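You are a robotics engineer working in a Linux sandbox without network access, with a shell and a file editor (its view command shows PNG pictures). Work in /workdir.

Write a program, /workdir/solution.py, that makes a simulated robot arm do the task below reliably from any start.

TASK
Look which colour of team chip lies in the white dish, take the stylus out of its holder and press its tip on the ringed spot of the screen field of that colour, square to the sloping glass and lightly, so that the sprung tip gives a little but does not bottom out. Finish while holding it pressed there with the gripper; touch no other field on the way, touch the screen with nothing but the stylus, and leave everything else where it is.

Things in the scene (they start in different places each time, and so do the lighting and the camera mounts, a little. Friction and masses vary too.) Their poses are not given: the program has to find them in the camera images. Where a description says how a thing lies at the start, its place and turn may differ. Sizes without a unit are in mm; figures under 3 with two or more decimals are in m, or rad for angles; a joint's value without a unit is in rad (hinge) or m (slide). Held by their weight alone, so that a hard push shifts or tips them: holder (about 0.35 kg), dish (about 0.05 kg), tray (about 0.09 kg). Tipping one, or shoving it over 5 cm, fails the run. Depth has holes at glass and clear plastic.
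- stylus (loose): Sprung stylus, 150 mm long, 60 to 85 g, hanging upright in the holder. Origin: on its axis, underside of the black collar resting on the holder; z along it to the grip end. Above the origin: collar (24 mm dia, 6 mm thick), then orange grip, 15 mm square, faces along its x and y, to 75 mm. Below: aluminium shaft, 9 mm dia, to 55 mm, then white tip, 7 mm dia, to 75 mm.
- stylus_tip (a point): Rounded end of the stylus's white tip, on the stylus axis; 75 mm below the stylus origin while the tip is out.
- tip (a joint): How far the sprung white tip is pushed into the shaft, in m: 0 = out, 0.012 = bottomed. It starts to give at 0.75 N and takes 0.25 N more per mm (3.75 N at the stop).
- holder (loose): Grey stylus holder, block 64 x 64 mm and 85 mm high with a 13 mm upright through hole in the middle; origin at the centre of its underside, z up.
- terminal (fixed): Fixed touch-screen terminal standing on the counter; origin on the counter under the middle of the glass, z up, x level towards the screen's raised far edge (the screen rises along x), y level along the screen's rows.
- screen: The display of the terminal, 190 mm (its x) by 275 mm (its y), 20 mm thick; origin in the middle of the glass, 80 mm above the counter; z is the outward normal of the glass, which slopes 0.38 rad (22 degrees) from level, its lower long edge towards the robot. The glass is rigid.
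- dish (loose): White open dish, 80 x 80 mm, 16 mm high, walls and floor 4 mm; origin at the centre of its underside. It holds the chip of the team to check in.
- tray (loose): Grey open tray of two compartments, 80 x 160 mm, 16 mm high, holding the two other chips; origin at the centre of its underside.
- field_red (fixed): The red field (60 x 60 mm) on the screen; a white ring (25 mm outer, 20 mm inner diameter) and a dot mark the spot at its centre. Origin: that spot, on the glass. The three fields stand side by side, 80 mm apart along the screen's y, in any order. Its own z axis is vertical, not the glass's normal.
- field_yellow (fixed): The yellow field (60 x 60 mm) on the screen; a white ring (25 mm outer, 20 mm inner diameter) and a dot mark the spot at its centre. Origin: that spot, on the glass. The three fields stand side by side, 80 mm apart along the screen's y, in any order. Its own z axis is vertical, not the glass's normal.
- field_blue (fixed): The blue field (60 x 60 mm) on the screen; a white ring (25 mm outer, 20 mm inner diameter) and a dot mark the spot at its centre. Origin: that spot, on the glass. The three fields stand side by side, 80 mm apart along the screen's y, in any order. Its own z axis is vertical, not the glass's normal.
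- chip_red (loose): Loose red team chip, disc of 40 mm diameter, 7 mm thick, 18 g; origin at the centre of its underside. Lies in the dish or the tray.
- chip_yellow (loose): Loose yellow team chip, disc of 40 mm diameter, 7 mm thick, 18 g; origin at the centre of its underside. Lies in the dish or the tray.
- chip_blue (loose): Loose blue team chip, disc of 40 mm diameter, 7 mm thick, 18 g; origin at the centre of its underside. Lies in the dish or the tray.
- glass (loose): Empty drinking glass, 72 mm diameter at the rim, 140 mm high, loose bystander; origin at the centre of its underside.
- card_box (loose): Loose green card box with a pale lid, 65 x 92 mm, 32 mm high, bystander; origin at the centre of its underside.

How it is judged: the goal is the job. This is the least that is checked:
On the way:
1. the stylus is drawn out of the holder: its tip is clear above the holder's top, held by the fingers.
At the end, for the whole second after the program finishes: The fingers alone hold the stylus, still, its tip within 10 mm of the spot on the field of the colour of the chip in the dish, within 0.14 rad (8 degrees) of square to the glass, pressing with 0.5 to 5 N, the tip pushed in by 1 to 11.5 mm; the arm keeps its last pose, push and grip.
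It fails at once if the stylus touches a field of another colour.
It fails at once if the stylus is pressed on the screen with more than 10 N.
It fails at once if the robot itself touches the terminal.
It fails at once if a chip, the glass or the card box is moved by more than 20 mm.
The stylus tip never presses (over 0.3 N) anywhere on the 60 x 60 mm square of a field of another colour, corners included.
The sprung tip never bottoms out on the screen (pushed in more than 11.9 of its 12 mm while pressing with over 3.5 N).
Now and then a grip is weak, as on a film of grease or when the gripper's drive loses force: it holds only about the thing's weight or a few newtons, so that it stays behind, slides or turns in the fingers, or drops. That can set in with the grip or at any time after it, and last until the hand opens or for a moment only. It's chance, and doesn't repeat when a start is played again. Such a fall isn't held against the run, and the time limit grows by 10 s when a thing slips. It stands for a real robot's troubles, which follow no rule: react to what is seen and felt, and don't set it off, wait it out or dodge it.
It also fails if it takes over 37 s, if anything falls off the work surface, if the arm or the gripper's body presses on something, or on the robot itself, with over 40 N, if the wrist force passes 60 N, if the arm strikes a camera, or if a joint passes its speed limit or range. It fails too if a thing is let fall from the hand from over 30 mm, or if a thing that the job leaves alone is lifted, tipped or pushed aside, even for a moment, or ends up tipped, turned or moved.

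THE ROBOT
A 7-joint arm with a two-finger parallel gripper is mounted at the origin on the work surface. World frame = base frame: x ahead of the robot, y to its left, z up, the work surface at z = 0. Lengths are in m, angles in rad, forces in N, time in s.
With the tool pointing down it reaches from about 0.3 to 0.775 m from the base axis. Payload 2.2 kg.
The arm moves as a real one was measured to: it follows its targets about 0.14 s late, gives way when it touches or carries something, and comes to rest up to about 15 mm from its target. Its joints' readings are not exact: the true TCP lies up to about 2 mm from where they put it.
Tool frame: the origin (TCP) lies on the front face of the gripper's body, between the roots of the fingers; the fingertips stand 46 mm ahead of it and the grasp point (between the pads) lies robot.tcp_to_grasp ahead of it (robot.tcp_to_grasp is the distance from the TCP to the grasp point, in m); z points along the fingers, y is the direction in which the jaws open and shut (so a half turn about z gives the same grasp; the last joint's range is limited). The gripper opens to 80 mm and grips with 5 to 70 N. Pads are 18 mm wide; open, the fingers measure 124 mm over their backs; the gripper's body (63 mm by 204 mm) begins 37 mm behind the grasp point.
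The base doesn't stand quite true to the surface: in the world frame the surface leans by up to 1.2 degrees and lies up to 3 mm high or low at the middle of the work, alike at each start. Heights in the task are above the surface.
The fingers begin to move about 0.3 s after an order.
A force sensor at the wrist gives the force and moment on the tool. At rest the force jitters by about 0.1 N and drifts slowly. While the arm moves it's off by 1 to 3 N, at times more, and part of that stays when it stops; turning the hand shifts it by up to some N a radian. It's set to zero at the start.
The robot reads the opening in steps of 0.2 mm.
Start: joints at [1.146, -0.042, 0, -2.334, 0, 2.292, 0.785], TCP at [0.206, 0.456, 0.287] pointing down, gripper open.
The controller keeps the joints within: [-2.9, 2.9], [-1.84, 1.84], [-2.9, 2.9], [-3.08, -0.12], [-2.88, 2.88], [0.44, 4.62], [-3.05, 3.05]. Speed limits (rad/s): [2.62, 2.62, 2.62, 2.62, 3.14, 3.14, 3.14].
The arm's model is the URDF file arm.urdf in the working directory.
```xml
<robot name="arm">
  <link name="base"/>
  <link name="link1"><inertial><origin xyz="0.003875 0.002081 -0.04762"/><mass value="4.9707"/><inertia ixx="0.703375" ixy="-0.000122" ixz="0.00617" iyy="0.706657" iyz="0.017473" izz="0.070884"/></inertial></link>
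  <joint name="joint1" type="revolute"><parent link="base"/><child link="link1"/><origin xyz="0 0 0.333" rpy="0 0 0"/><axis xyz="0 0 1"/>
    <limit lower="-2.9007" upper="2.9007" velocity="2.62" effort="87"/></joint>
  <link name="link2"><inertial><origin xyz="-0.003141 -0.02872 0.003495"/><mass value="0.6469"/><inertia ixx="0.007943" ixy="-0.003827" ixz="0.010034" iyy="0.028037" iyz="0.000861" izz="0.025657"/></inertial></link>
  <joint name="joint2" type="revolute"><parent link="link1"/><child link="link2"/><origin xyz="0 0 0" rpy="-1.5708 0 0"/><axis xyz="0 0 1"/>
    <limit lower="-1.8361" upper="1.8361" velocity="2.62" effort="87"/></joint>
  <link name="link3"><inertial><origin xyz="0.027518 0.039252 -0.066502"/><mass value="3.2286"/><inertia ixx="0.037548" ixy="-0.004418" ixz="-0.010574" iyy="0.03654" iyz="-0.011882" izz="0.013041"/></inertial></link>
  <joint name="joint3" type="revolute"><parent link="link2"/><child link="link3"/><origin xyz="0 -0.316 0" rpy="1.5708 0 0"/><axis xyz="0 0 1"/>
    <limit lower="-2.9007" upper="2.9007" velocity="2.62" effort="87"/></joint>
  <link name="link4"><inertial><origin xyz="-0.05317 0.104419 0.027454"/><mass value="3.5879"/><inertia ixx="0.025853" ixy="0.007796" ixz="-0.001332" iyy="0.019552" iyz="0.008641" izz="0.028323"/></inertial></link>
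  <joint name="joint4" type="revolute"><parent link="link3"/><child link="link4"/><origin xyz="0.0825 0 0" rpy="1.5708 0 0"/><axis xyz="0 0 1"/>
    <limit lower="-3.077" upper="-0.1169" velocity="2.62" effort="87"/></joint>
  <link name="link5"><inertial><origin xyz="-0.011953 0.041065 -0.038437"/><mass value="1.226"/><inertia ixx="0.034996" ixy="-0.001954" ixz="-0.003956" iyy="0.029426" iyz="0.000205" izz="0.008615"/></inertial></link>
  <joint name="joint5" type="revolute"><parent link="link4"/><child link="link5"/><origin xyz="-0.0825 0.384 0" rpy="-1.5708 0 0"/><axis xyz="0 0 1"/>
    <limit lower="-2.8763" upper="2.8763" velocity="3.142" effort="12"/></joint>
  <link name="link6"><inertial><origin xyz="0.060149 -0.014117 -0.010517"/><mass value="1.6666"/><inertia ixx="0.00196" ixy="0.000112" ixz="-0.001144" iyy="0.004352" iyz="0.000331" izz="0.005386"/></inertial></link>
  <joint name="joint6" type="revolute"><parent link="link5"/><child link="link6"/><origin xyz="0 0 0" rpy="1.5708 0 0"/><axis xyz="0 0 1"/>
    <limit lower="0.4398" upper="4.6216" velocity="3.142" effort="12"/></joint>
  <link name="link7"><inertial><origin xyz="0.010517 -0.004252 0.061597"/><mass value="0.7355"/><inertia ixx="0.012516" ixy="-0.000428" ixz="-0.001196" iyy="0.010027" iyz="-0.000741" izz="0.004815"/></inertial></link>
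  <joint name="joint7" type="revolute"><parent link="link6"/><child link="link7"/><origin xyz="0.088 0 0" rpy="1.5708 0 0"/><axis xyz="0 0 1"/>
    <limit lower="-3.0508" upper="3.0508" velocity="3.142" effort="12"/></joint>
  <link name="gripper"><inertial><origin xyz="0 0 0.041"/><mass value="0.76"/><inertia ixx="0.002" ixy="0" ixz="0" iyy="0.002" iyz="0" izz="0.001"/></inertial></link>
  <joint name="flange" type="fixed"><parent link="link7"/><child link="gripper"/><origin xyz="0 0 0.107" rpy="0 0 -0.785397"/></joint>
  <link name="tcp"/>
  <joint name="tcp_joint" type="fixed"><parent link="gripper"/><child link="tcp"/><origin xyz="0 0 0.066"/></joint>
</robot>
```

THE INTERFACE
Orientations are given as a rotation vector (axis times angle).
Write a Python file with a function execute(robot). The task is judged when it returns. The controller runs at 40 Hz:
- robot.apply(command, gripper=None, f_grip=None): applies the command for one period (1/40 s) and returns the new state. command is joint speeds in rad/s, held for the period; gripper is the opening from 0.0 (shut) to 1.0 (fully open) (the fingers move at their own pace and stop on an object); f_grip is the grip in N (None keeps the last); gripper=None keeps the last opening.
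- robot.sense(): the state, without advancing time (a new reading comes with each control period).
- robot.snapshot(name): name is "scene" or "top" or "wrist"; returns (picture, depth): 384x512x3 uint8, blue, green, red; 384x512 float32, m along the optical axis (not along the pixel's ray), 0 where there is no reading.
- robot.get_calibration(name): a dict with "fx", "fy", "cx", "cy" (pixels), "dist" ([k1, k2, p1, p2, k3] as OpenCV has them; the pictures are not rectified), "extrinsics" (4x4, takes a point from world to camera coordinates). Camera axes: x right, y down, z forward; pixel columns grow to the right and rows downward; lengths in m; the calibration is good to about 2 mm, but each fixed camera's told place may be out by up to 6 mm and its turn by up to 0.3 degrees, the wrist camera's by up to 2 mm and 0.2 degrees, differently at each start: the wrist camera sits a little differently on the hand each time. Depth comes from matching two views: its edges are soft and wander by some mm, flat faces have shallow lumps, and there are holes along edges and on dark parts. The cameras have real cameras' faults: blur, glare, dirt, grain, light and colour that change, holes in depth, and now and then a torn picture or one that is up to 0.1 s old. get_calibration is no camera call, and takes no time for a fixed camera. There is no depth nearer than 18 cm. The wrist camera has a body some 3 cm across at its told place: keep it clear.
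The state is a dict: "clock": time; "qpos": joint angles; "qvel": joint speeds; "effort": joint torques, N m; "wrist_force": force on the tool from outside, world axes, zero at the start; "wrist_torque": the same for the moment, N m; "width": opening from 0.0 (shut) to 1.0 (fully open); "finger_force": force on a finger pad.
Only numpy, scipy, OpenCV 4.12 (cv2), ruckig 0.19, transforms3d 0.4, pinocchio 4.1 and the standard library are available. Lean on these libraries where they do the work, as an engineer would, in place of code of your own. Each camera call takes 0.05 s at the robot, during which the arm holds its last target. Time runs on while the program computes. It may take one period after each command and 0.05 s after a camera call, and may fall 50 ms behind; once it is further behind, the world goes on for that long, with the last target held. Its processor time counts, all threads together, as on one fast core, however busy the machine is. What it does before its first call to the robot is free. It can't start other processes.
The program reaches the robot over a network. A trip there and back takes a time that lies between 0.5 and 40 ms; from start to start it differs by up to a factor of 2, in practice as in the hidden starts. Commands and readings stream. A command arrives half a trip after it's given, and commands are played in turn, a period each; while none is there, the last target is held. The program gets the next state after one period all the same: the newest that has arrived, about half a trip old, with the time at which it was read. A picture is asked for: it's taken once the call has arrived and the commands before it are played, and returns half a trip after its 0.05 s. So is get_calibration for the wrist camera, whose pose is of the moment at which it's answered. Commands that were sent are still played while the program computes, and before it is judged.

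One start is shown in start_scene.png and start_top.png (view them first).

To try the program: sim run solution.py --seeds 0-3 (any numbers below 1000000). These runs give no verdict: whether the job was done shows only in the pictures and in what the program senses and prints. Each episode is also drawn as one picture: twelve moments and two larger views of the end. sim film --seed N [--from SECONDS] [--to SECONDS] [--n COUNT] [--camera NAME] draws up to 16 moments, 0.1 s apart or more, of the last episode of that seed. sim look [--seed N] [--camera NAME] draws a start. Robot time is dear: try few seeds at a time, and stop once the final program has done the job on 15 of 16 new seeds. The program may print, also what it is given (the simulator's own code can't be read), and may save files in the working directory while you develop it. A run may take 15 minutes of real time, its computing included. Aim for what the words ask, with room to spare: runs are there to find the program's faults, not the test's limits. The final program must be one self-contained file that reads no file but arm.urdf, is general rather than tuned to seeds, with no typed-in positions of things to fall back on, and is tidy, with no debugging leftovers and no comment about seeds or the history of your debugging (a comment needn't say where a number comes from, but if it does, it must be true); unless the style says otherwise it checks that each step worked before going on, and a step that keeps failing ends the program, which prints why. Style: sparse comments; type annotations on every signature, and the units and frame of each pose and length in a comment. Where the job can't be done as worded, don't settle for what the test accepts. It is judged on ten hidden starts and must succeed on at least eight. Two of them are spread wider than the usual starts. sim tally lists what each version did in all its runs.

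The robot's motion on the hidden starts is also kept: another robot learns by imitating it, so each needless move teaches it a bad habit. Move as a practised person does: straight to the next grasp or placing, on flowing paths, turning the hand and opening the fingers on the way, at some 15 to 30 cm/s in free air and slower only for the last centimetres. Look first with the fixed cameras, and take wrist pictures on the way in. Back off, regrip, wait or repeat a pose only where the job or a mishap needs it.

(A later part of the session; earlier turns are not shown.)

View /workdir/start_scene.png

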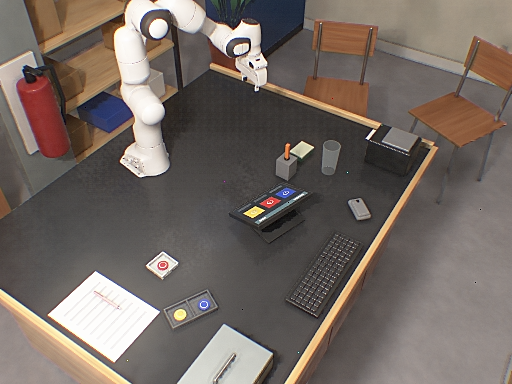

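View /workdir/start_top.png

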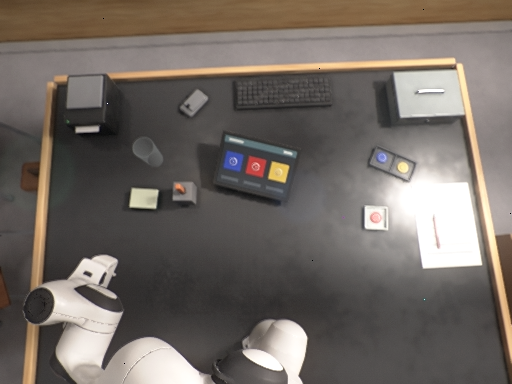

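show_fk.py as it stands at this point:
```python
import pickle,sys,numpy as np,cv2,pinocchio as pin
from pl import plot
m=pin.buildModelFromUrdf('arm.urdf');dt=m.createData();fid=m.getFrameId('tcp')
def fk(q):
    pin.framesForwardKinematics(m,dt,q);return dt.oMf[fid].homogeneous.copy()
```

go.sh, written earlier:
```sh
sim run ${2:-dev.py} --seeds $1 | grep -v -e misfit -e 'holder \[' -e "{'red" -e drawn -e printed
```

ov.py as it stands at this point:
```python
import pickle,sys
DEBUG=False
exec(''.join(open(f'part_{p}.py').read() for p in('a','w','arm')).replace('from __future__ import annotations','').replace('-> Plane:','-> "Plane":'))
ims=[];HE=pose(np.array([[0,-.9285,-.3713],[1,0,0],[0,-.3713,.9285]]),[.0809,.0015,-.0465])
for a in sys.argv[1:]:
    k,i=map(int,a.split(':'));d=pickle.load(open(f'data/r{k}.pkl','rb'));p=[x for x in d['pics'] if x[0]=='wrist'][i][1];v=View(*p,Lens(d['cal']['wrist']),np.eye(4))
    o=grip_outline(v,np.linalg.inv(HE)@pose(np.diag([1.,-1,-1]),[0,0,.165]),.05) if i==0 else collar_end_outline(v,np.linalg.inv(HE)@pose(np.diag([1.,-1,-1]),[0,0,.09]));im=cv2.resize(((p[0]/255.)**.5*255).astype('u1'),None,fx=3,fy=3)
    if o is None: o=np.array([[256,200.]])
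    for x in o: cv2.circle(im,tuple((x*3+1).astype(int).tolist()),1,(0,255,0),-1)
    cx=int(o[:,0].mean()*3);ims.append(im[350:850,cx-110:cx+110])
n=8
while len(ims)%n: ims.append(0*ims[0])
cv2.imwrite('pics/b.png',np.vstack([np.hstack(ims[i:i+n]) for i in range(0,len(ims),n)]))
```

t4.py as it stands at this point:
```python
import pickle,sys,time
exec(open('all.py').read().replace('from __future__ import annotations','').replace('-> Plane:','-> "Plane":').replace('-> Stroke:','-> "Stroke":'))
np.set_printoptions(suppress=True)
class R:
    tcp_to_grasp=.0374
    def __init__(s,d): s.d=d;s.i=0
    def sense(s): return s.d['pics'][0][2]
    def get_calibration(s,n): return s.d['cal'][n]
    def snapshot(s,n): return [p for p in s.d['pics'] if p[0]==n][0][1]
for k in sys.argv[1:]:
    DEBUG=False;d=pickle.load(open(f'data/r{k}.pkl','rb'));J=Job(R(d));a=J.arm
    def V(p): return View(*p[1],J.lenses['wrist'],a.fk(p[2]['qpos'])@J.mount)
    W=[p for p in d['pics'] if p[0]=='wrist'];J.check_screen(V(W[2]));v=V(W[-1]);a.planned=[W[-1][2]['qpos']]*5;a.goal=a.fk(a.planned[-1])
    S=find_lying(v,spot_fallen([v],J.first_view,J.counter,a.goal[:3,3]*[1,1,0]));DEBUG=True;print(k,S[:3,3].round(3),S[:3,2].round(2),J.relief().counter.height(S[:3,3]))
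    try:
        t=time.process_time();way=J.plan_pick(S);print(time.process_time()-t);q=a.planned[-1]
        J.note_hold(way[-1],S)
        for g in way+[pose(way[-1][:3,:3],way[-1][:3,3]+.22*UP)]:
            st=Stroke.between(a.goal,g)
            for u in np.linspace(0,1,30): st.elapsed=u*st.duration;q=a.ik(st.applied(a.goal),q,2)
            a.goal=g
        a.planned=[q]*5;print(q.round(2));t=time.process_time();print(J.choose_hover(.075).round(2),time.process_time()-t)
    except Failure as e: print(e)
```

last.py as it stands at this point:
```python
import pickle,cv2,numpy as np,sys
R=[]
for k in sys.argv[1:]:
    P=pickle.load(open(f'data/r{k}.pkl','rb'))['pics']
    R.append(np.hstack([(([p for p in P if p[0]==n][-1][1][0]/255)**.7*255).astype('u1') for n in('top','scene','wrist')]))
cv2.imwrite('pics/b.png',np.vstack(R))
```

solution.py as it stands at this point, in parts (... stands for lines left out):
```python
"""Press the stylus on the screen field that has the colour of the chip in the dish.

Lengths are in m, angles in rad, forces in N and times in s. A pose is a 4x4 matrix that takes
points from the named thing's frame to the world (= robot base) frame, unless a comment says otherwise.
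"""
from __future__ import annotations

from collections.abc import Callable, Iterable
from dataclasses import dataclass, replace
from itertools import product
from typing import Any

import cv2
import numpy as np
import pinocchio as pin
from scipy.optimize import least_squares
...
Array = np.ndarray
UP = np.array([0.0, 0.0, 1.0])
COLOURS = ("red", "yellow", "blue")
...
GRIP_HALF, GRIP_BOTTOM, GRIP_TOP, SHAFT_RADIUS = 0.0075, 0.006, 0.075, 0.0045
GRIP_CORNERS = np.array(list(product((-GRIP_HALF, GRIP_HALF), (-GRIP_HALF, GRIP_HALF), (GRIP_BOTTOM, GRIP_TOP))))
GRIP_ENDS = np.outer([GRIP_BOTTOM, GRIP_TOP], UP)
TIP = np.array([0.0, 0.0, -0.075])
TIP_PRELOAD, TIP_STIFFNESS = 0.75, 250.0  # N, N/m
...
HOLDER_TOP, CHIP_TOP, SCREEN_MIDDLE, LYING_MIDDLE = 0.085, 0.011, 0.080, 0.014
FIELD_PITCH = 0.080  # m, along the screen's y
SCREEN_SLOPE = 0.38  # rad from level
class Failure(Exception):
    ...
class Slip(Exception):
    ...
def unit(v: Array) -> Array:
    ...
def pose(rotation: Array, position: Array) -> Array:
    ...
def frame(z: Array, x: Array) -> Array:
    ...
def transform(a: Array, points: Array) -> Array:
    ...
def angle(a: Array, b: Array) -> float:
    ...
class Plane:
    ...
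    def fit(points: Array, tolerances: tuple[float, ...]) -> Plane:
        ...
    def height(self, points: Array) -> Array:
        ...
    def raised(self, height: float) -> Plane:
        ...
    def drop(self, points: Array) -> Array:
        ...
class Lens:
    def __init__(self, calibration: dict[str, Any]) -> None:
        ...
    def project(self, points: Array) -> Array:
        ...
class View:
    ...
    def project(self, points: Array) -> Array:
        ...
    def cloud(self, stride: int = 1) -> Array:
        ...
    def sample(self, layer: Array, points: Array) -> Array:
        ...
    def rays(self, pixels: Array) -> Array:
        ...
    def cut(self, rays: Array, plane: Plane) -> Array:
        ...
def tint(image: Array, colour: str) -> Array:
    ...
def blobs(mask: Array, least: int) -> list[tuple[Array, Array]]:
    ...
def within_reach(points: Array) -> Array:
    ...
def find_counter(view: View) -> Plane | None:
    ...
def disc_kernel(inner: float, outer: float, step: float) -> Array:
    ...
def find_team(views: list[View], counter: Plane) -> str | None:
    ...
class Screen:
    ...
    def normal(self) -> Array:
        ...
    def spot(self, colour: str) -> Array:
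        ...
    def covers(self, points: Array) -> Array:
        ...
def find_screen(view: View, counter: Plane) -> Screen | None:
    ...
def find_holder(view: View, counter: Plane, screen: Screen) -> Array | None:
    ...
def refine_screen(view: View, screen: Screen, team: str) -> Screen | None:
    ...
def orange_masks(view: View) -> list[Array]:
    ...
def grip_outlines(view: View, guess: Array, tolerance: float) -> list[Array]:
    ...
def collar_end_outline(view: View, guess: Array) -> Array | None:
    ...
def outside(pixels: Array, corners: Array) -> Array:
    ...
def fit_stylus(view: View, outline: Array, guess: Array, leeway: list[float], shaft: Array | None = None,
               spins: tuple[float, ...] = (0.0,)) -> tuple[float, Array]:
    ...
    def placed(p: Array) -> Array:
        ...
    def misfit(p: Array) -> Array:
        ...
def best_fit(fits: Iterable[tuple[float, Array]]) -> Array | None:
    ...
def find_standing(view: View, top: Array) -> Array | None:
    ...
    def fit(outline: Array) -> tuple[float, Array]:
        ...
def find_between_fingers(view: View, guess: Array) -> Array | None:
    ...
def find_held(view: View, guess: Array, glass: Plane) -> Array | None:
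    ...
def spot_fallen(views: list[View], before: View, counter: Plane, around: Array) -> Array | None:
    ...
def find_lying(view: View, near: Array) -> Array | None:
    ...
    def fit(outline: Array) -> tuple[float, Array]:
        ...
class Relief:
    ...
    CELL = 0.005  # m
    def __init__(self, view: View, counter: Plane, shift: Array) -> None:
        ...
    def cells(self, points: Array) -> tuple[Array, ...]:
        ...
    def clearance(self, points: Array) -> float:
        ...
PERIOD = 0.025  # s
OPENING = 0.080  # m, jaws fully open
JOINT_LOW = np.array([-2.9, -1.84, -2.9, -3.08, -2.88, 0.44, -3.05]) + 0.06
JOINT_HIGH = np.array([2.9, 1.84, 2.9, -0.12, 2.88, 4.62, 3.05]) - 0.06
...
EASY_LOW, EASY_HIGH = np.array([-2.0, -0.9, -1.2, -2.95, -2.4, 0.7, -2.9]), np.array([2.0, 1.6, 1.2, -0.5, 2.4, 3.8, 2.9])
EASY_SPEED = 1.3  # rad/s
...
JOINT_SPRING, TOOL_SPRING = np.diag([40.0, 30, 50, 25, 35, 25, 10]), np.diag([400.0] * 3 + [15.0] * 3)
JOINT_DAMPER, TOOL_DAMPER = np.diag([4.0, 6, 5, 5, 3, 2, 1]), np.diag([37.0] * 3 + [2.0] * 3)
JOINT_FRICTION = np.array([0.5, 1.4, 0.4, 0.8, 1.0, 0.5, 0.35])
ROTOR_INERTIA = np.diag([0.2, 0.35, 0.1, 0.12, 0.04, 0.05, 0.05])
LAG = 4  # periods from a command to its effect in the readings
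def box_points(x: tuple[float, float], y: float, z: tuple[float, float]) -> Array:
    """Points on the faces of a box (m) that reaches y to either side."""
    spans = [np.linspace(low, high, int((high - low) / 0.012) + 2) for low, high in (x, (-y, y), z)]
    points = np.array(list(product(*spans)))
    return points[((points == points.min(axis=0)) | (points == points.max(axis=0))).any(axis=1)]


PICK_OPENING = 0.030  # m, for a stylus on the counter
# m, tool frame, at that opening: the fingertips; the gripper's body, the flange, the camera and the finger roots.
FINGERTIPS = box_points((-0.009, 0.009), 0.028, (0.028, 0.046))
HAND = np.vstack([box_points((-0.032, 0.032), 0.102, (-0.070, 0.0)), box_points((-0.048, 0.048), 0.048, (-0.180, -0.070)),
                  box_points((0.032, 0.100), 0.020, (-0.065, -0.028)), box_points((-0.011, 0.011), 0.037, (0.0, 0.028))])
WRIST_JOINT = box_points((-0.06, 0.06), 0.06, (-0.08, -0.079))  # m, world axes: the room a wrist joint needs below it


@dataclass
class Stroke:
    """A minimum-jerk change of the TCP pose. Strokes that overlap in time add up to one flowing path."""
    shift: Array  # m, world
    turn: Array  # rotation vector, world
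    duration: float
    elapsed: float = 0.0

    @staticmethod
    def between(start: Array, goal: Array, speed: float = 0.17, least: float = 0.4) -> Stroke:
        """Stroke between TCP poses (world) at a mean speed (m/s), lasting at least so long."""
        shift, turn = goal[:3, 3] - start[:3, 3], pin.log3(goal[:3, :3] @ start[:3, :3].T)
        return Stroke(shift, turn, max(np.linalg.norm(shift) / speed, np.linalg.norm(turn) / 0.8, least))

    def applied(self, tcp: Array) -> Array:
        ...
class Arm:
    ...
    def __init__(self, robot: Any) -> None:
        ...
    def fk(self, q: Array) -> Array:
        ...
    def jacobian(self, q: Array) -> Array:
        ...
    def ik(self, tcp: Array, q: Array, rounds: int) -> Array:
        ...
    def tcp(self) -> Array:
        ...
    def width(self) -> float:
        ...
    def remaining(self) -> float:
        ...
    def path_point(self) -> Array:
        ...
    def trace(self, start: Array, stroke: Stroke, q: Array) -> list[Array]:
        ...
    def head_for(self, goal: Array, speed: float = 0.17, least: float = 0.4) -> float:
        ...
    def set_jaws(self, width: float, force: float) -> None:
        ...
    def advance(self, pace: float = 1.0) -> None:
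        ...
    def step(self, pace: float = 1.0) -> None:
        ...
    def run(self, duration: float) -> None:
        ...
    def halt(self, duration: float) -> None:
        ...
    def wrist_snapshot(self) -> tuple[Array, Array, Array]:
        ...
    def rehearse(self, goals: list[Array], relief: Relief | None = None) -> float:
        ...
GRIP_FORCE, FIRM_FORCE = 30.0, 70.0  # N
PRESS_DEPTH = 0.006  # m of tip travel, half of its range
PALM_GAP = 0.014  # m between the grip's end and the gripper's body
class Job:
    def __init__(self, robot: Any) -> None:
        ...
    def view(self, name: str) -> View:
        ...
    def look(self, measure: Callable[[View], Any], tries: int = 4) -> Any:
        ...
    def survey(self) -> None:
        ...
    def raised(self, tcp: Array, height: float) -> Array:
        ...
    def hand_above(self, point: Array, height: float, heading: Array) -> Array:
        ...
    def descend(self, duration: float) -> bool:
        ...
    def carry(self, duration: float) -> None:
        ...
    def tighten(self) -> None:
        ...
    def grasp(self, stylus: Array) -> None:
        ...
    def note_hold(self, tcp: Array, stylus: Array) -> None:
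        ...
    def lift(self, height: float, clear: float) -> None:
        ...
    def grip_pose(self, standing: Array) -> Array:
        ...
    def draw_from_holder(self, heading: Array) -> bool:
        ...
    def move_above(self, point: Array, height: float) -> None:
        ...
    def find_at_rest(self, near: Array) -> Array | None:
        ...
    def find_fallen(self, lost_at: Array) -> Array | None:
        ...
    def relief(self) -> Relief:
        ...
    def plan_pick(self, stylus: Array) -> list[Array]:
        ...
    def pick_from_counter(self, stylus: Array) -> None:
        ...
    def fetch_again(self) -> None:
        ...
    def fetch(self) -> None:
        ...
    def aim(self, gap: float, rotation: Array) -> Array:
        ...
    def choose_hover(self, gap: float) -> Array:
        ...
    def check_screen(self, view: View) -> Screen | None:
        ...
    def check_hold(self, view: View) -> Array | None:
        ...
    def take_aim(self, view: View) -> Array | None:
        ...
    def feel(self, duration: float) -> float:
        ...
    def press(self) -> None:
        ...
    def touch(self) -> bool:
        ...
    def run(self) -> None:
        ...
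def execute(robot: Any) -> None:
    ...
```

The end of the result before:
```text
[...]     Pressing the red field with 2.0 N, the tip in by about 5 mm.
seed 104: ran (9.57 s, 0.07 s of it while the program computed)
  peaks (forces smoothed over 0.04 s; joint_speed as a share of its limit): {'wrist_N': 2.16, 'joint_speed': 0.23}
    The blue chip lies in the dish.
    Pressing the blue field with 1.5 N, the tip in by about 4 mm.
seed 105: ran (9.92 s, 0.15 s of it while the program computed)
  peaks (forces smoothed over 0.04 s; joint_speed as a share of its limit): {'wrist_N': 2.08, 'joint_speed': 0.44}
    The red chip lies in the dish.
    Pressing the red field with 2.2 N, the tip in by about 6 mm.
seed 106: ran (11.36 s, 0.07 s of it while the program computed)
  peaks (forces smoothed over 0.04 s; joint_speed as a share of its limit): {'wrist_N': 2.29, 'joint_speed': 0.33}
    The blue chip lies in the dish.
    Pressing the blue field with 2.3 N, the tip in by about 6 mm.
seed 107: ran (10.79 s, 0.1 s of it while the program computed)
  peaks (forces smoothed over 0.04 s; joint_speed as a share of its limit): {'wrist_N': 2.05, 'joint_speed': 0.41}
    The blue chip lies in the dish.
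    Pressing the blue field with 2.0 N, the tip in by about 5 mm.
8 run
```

```bash
cd /workdir; sim film --seed 102 --from 8 --to 15.5 --n 16 --camera wrist; ls -t pics | head -2; cp pics/$(ls -t pics | head -1) pics/a.png; cp $(ls -t pics/film_*_102.png | tail -1) pics/c.png
```

View /workdir/pics/a.png

View /workdir/pics/c.png

```text
picture: /workdir/pics/part_0_102.png
part_0_102.png
film_63_107.png
```

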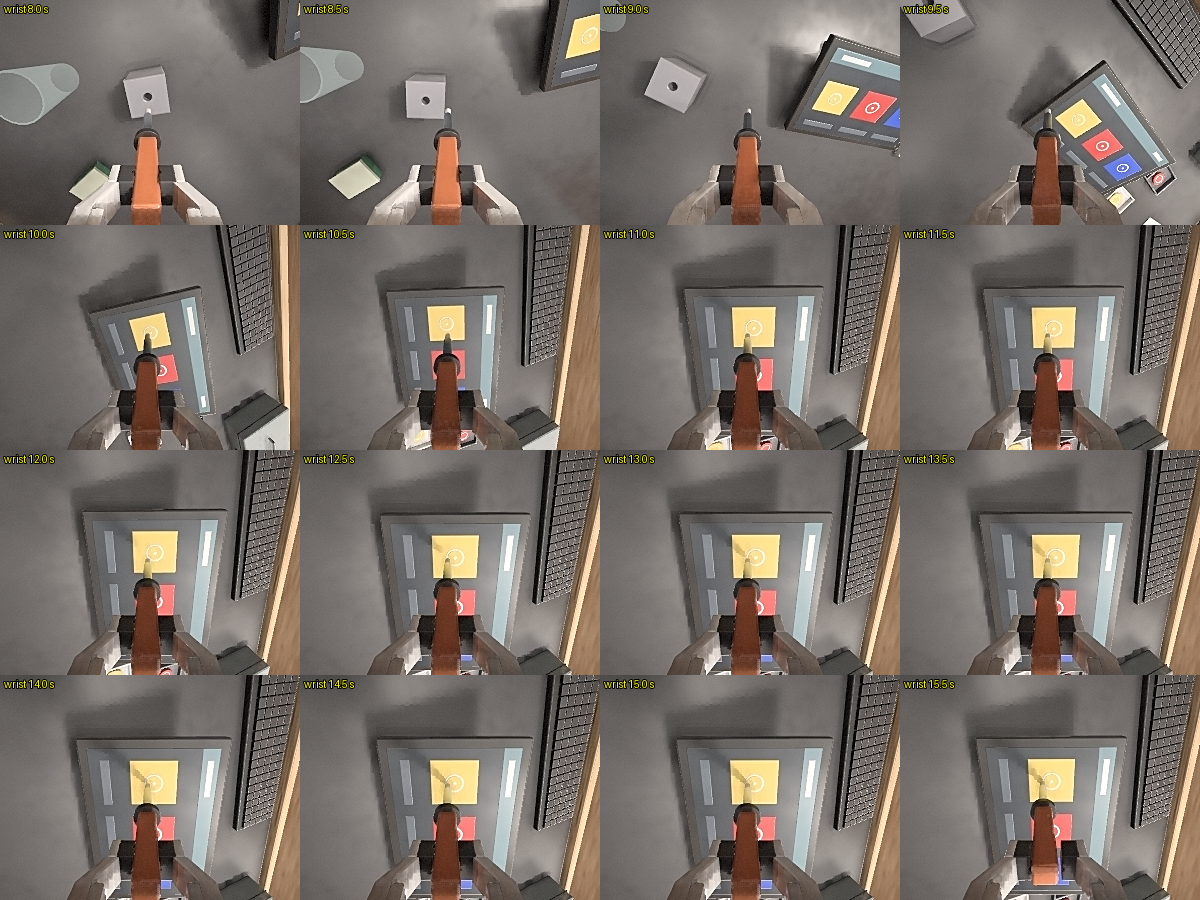

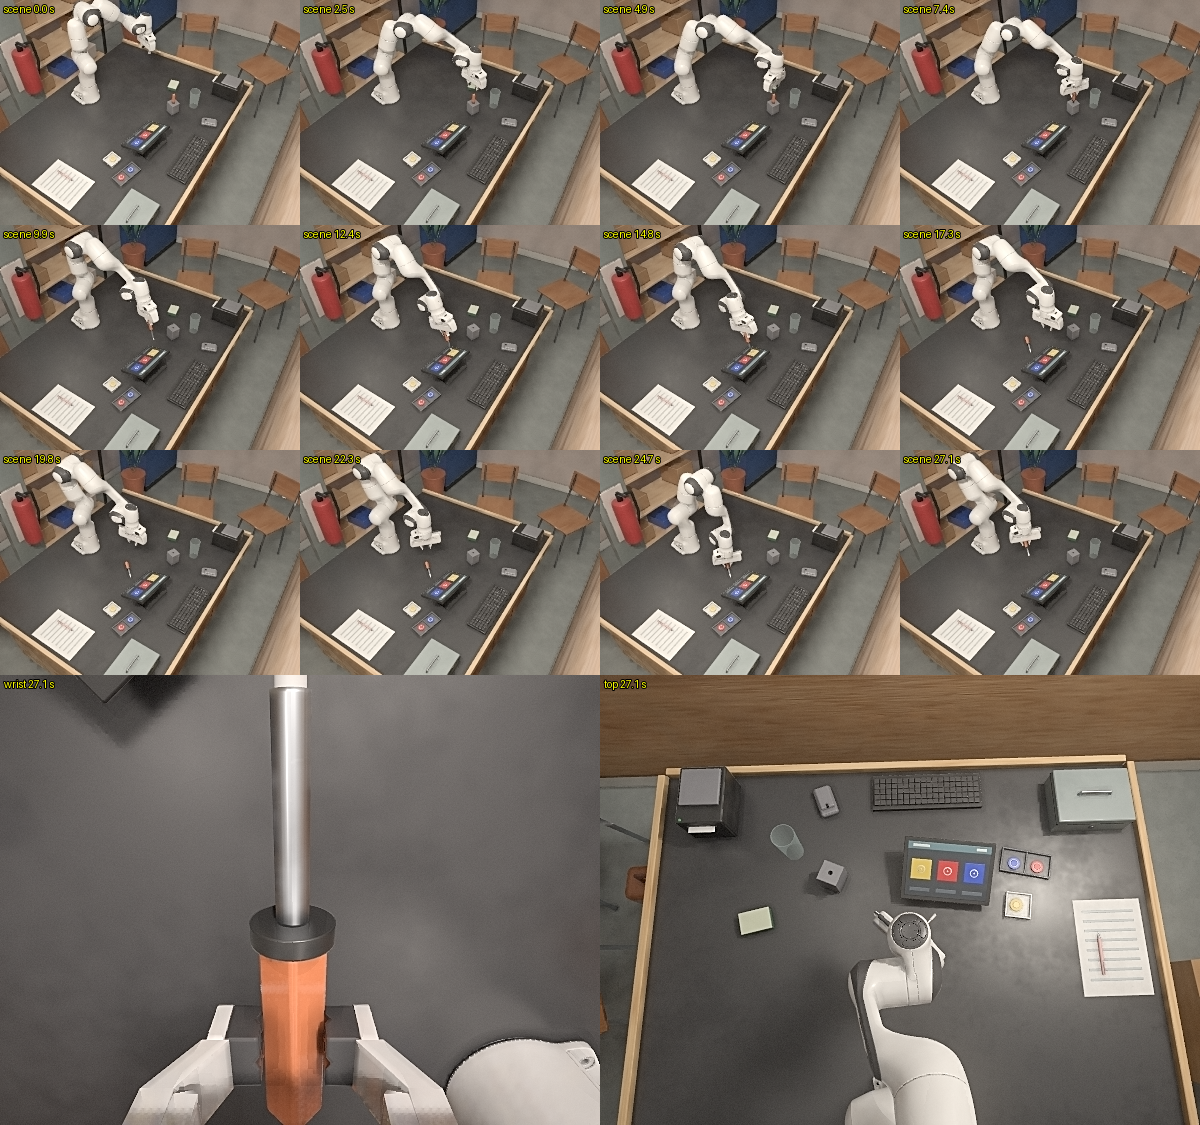

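```bash
cd /workdir; sh go.sh 102 | tee /tmp/o; K=$(grep REC /tmp/o | awk '{print $2}'); python3 - <<E
import pickle,cv2,numpy as np
DEBUG=False
exec(open('all.py').read().replace('from __future__ import annotations','').replace('-> Plane:','-> "Plane":').replace('-> Stroke:','-> "Stroke":'))
d=pickle.load(open('data/r$K.pkl','rb'));W=[p for p in d['pics'] if p[0]=='wrist'];print([round(p[2]['clock'],1) for p in W]);R=[]
for i in [0]+[i for i,p in enumerate(W) if p[2]['width']<.2][:3]:
    p=W[i][1];v=View(*p,Lens(d['cal']['wrist']),np.eye(4));r=slice(120,320);c=slice(190,340);print(p[0][190:290:8,258].tolist())
    R.append(np.hstack([p[0][r,c]]+[cv2.cvtColor(m[r,c]*255,cv2.COLOR_GRAY2BGR) for m in orange_masks(v)]))
cv2.imwrite('pics/b.png',cv2.resize(np.vstack(R),None,fx=1.8,fy=1.8))
E
```

View /workdir/pics/b.png

```text
seed 102: ran (29.68 s, 0.14 s of it while the program computed)
  peaks (forces smoothed over 0.04 s; joint_speed as a share of its limit): {'wrist_N': 15.19, 'joint_speed': 0.42}
    The yellow chip lies in the dish.
      fit [   0.8    7.6 -383.2] px 1.27 err 7.66 shaft 0
      fit [  -0.2    0.9 -383.7] px -1.31 err 0.39 shaft 0
      fit [ 0.1 -1.1 24.3] px -2.34 err 0.45 shaft 0
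    rings [0.01, 0.84, 0.0] [-6 -5] tilt 0.001 dz -0.001
      fit [ -8.1 -14.5   4.1] px 0.17 err 0.45 shaft 0
      held tip [  0.2   8.1 179.1] was [  0.2   0.  164.6] [ 0.001 -0.    -1.   ]
    At 10.4 s the grip gives way; gripping harder.
    rings [0.33, 0.81, 0.0] [0 0] tilt 0.002 dz 0.0004
      fit [-4.5 12.  32.2] px -0.57 err 1.59 shaft 0
      held tip [  0.2  12.6 167. ] was [  0.2   8.1 179.1] [ 0.001  0.    -1.   ]
      fit [-2.8 16.5 13.2] px -0.64 err 0.71 shaft 0
      held tip [  0.3  15.4 150.6] was [  0.2  12.6 167. ] [ 0.001 -0.    -1.   ]
    14.05 force 1.42 felt 2.7 seen -10.8 miss [3.1 0.5] tilt 0.003
      fit [ 0.1  3.5 48.8] px -0.65 err 0.7 shaft 0
      held tip [  0.3  15.3 147.1] was [  0.3  15.4 150.6] [ 0.001  0.    -1.   ]
    15.01 force 2.86 felt 8.4 seen -8.1 miss [3.  0.3] tilt 0.003
      fit [ 0.1 -0.4 11.6] px -0.55 err 0.5 shaft 0
      held tip [  0.3  15.3 147.4] was [  0.3  15.3 147.1] [ 0.001  0.    -1.   ]
    15.97 force 2.81 felt 8.2 seen -7.6 miss [ 2.9 -0.1] tilt 0.001
      fit [-0.   0.7 33. ] px -0.41 err 0.6 shaft 0
      held tip [  0.3  15.3 146.8] was [  0.3  15.3 147.4] [ 0.001 -0.    -1.   ]
    16.94 force 2.90 felt 8.6 seen -8.3 miss [2.9 0.2] tilt 0.002
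    rings [0.27, 0.8, 0.27] [0 0] tilt 0.001 dz 0.0002
      fit [-0.6 -1.6 21.7] px -0.73 err 1.67 shaft 0
      held tip [  0.3  15.9 148.3] was [  0.3  15.3 146.8] [ 0.001  0.    -1.   ]
      fit [-0.   3.4 16.9] px -0.18 err 1.73 shaft 0
      held tip [  0.3  15.9 144.9] was [  0.3  15.9 148.3] [ 0.001  0.    -1.   ]
    19.57 force 11.98 felt 44.9 seen -5.9 miss [ 1.6 -0.2] tilt 0.008
      fit [-0.2  0.1 16.9] px 0.71 err 1.0 shaft 0
      held tip [  0.3  16.1 144.8] was [  0.3  15.9 144.9] [ 0.001 -0.    -1.   ]
    20.53 force 0.84 felt 0.4 seen -6.7 miss [ 0.2 -0.5] tilt 0.004
      fit [0.2 1.1 2.9] px 0.53 err 0.9 shaft 0
      held tip [  0.3  15.9 143.7] was [  0.3  16.1 144.8] [ 0.001  0.    -1.   ]
    21.49 force 9.29 felt 34.1 seen -7.1 miss [0.  0.4] tilt 0.005
      fit [-0.2 -0.9 26. ] px 0.73 err 0.81 shaft 0
      held tip [  0.3  16.1 144.6] was [  0.3  15.9 143.7] [ 0.001  0.    -1.   ]
    22.46 force 1.60 felt 3.4 seen -6.9 miss [ 0.6 -0.4] tilt 0.004
    rings [0.26, 0.85, 0.34] [0 0] tilt 0.001 dz 0.0001
      fit [ 0.  -0.5  3.8] px 0.62 err 0.92 shaft 0
      held tip [  0.3  16.1 145.1] was [  0.3  16.1 144.6] [ 0.001 -0.    -1.   ]
      fit [ 0.   1.3 10.9] px 0.48 err 1.47 shaft 0
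      held tip [  0.3  16.1 143.7] was [  0.3  16.1 145.1] [ 0.001  0.    -1.   ]
    24.98 force 8.29 felt 30.1 seen -7.2 miss [-0.1  0.4] tilt 0.005
      fit [-0.  -0.8  6.8] px 0.4 err 1.5 shaft 0
      held tip [  0.3  16.1 144.5] was [  0.3  16.1 143.7] [ 0.001  0.    -1.   ]
    25.95 force 0.00 felt -3.0 seen -7.1 miss [-0.3 -0.1] tilt 0.005
      fit [0.  0.8 7.8] px 0.49 err 1.54 shaft 0
      held tip [  0.3  16.  143.7] was [  0.3  16.1 144.5] [ 0.001 -0.    -1.   ]
    26.92 force 8.40 felt 30.6 seen -7.2 miss [-0.2  0.5] tilt 0.003
      fit [ 0.  -0.8 22.3] px 0.68 err 0.87 shaft 0
      held tip [  0.3  16.  144.5] was [  0.3  16.  143.7] [ 0.001 -0.    -1.   ]
    27.88 force 0.24 felt -2.0 seen -7.0 miss [ 0.1 -0.4] tilt 0.005
    Stopped: the tip does not settle in a light, square press on the spot.
    REC 33
1 run
[2.7, 2.8, 3.0, 3.1, 5.2, 6.3, 10.4, 11.3, 14.1, 15.0, 16.0, 16.9, 18.3, 19.6, 20.5, 21.5, 22.5, 23.8, 25.0, 25.9, 26.9, 27.9]
[[56, 55, 57], [60, 61, 62], [63, 63, 66], [68, 68, 71], [68, 69, 72], [51, 54, 56], [52, 54, 56], [53, 56, 58], [53, 56, 58], [53, 56, 58], [51, 54, 56], [50, 53, 55], [47, 50, 52]]
[[71, 103, 119], [69, 75, 76], [69, 68, 67], [64, 66, 66], [52, 51, 50], [48, 47, 46], [44, 45, 49], [43, 43, 48], [39, 39, 45], [37, 38, 43], [35, 36, 42], [28, 26, 39], [27, 25, 38]]
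[[69, 98, 114], [70, 93, 108], [70, 87, 99], [60, 66, 68], [49, 50, 47], [46, 46, 45], [44, 45, 49], [41, 42, 47], [38, 39, 44], [37, 38, 44], [33, 35, 41], [27, 26, 38], [25, 23, 33]]
[[64, 91, 106], [78, 93, 103], [66, 89, 102], [60, 83, 94], [46, 48, 48], [42, 43, 44], [39, 41, 49], [36, 39, 46], [31, 35, 43], [28, 31, 40], [26, 28, 39], [23, 25, 36], [19, 21, 33]]
```

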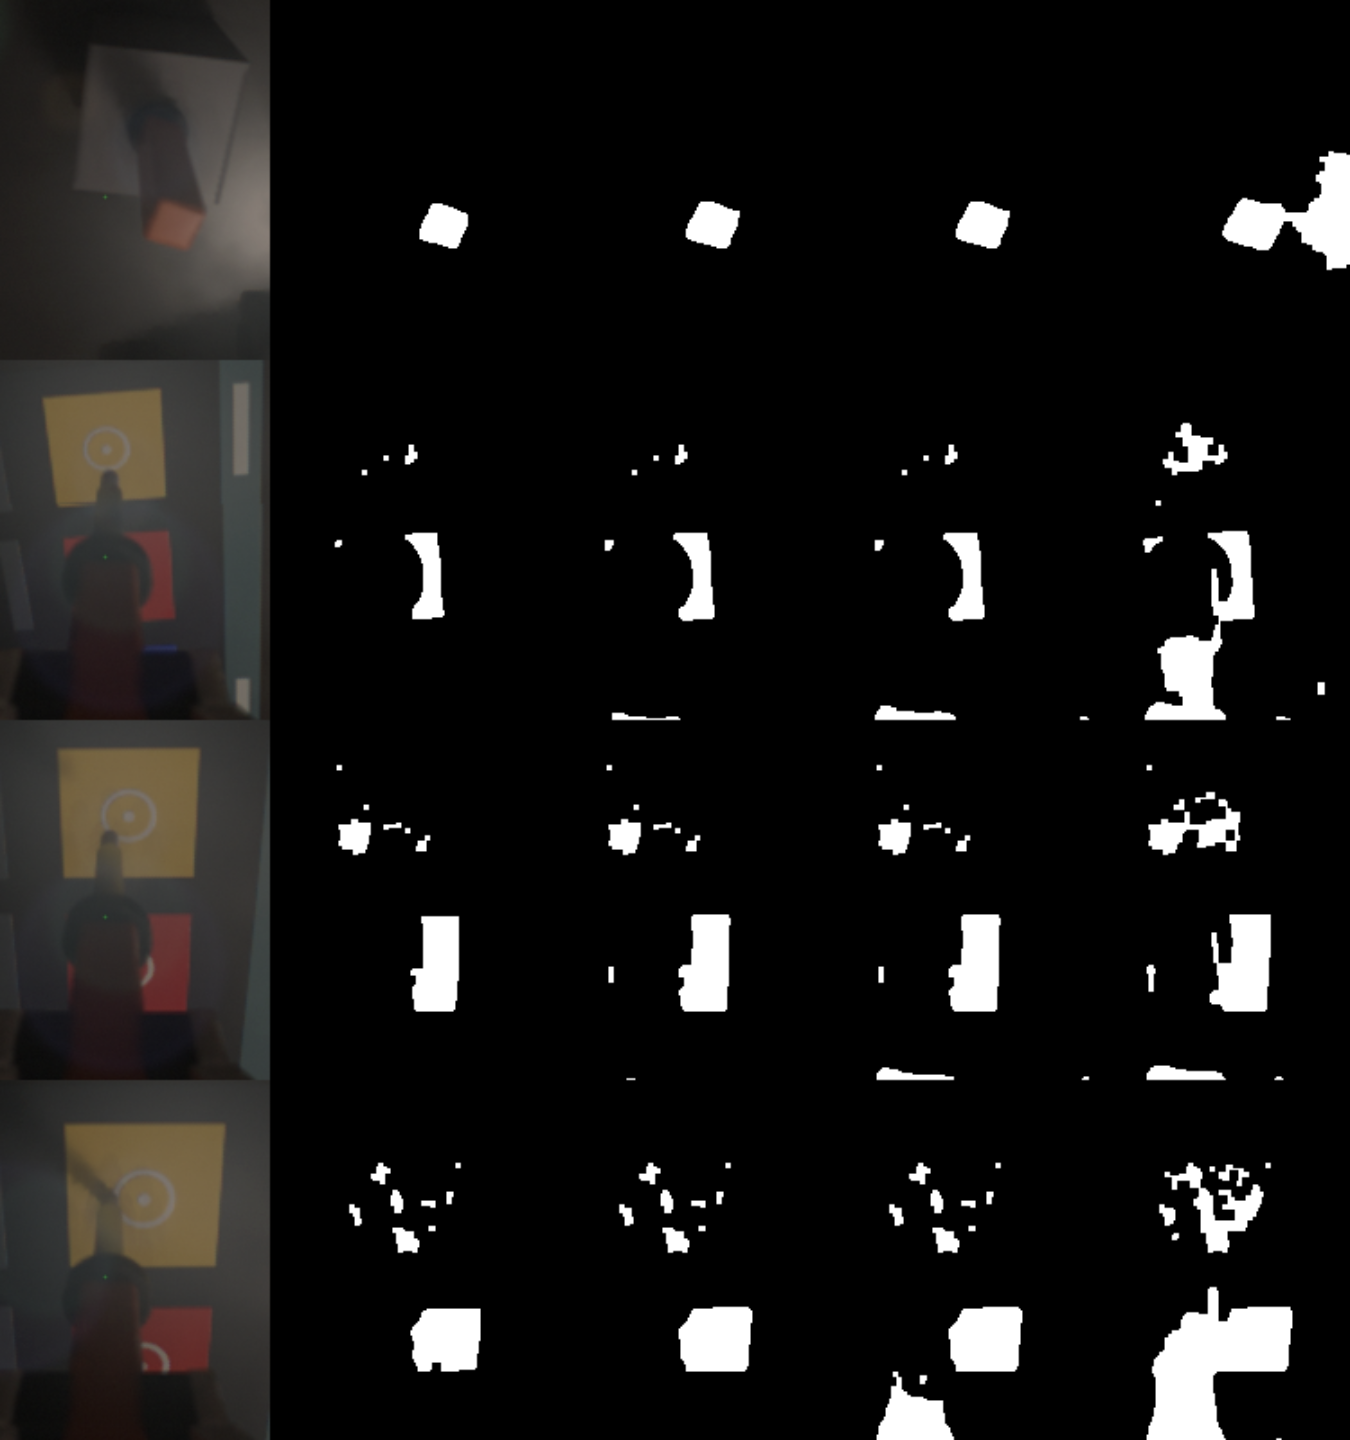

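```bash
cd /workdir; cat > t6.py <<'E'
import pickle,sys
DEBUG=False
exec(open('all.py').read().replace('from __future__ import annotations','').replace('-> Plane:','-> "Plane":').replace('-> Stroke:','-> "Stroke":'))
from show_fk import fk
np.set_printoptions(suppress=True,linewidth=200)
for k in list(range(4,18))+[29,30,33]:
    d=pickle.load(open(f'data/r{k}.pkl','rb'));cal=d['cal']
    top=View(*d['pics'][0][1],Lens(cal['top']),np.linalg.inv(cal['top']['extrinsics']));c=find_counter(top);sc=find_screen(top,c)
    he=np.linalg.inv(fk(d['pics'][0][2]['qpos']))@np.linalg.inv(cal['wrist']['extrinsics']);l=Lens(cal['wrist']);o=[]
    H=pose(np.diag([1.,-1,-1]),[{4:-.004,5:-.0077}.get(k,0),0,.090])
    for n,p,s in [x for x in d['pics'] if x[0]=='wrist' and x[2]['width']<.22][:7]:
        T=fk(s['qpos']);v=View(*p,l,T@he);sc=refine_screen(v,sc,'red') or sc;g=Plane(sc.pose[:3,3],sc.normal)
        X=find_held(v,T@H,g) if k!=33 else T@H
        if X is None: continue
        P=v.cloud()[(v.depth>0)&(v.depth<.29)];P=P[g.height(P)>.004];L=(P-X[:3,3])@X[:3,:3]
        m=(np.abs(L[:,1])<.002)&(np.abs(L[:,0]-.002)<.004)&(L[:,2]<0)
        o.append('%3d n%3d %s'%(g.height(transform(X,TIP))*1e3,m.sum(),(np.quantile(L[m,2],[0,.03,.1])*1e3).round(0)))
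    print(k,' | '.join(o))
E
OMP_NUM_THREADS=1 python3 t6.py
```

```text
4  87 n156 [-75. -69. -65.] |   5 n177 [-76. -74. -67.] | -12 n129 [-58. -57. -53.]
5  75 n147 [-80. -70. -66.] |  75 n115 [-80. -73. -67.] |  75 n164 [-80. -71. -66.] |  75 n151 [-80. -72. -66.] |  14 n182 [-83. -77. -67.] |  14 n178 [-84. -72. -66.] |  -4 n158 [-67. -65. -62.]
6  83 n136 [-81. -75. -68.] |  82 n126 [-85. -73. -67.] |  82 n143 [-82. -73. -67.] |  82 n151 [-78. -72. -67.] |  16 n135 [-87. -82. -71.] |  16 n137 [-87. -78. -63.] |  -2 n 75 [-68. -67. -63.]
7  71 n146 [-75. -72. -68.] |  13 n158 [-82. -77. -69.] |  -2 n140 [-69. -68. -65.] |  -9 n127 [-61. -60. -54.] |  -1 n138 [-69. -68. -64.] |  -8 n126 [-62. -60. -55.] |  -2 n141 [-68. -67. -63.]
8  61 n151 [-83. -72. -66.] |  13 n161 [-79. -71. -66.] |  -3 n147 [-67. -66. -62.]
9  71 n170 [-82. -71. -66.] |  15 n155 [-85. -76. -61.] |  -2 n164 [-68. -67. -63.] |  -2 n165 [-69. -67. -62.]
10  76 n151 [-82. -71. -67.] |  13 n161 [-83. -74. -68.] |  13 n159 [-84. -74. -67.] |  -5 n138 [-65. -64. -60.]
11  70 n145 [-80. -73. -66.] |  13 n161 [-83. -75. -68.] |  -4 n138 [-66. -65. -62.]
12  78 n157 [-77. -70. -63.] |  14 n147 [-85. -77. -69.] |  -4 n123 [-66. -64. -62.]
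13  69 n171 [-82. -70. -65.] |  13 n178 [-84. -71. -65.] |  -1 n167 [-69. -67. -62.]
14  80 n151 [-82. -71. -67.] |  14 n159 [-85. -79. -68.] |  -4 n136 [-66. -65. -62.]
15  75 n155 [-80. -72. -66.] |  13 n168 [-82. -73. -68.] |  -4 n136 [-66. -65. -60.]
16  77 n144 [-75. -68. -64.] |  12 n145 [-78. -71. -66.] |  -6 n120 [-65. -64. -61.]
17  72 n149 [-82. -69. -65.] |  13 n153 [-82. -72. -67.] |  -5 n138 [-64. -64. -60.]
29  63 n140 [-77. -69. -65.] |  13 n158 [-81. -71. -65.] |  -5 n138 [-66. -64. -60.]
30  78 n157 [-74. -71. -65.] |  13 n140 [-83. -71. -66.] |  -5 n138 [-65. -63. -59.]
33  73 n150 [-82. -74. -64.] |  26 n151 [-83. -73. -66.] |  -3 n136 [-66. -65. -61.] |  -9 n126 [-61. -60. -56.] |  -9 n123 [-61. -60. -55.] |  -9 n122 [-61. -60. -56.] |  -8 n127 [-62. -61. -57.]
```

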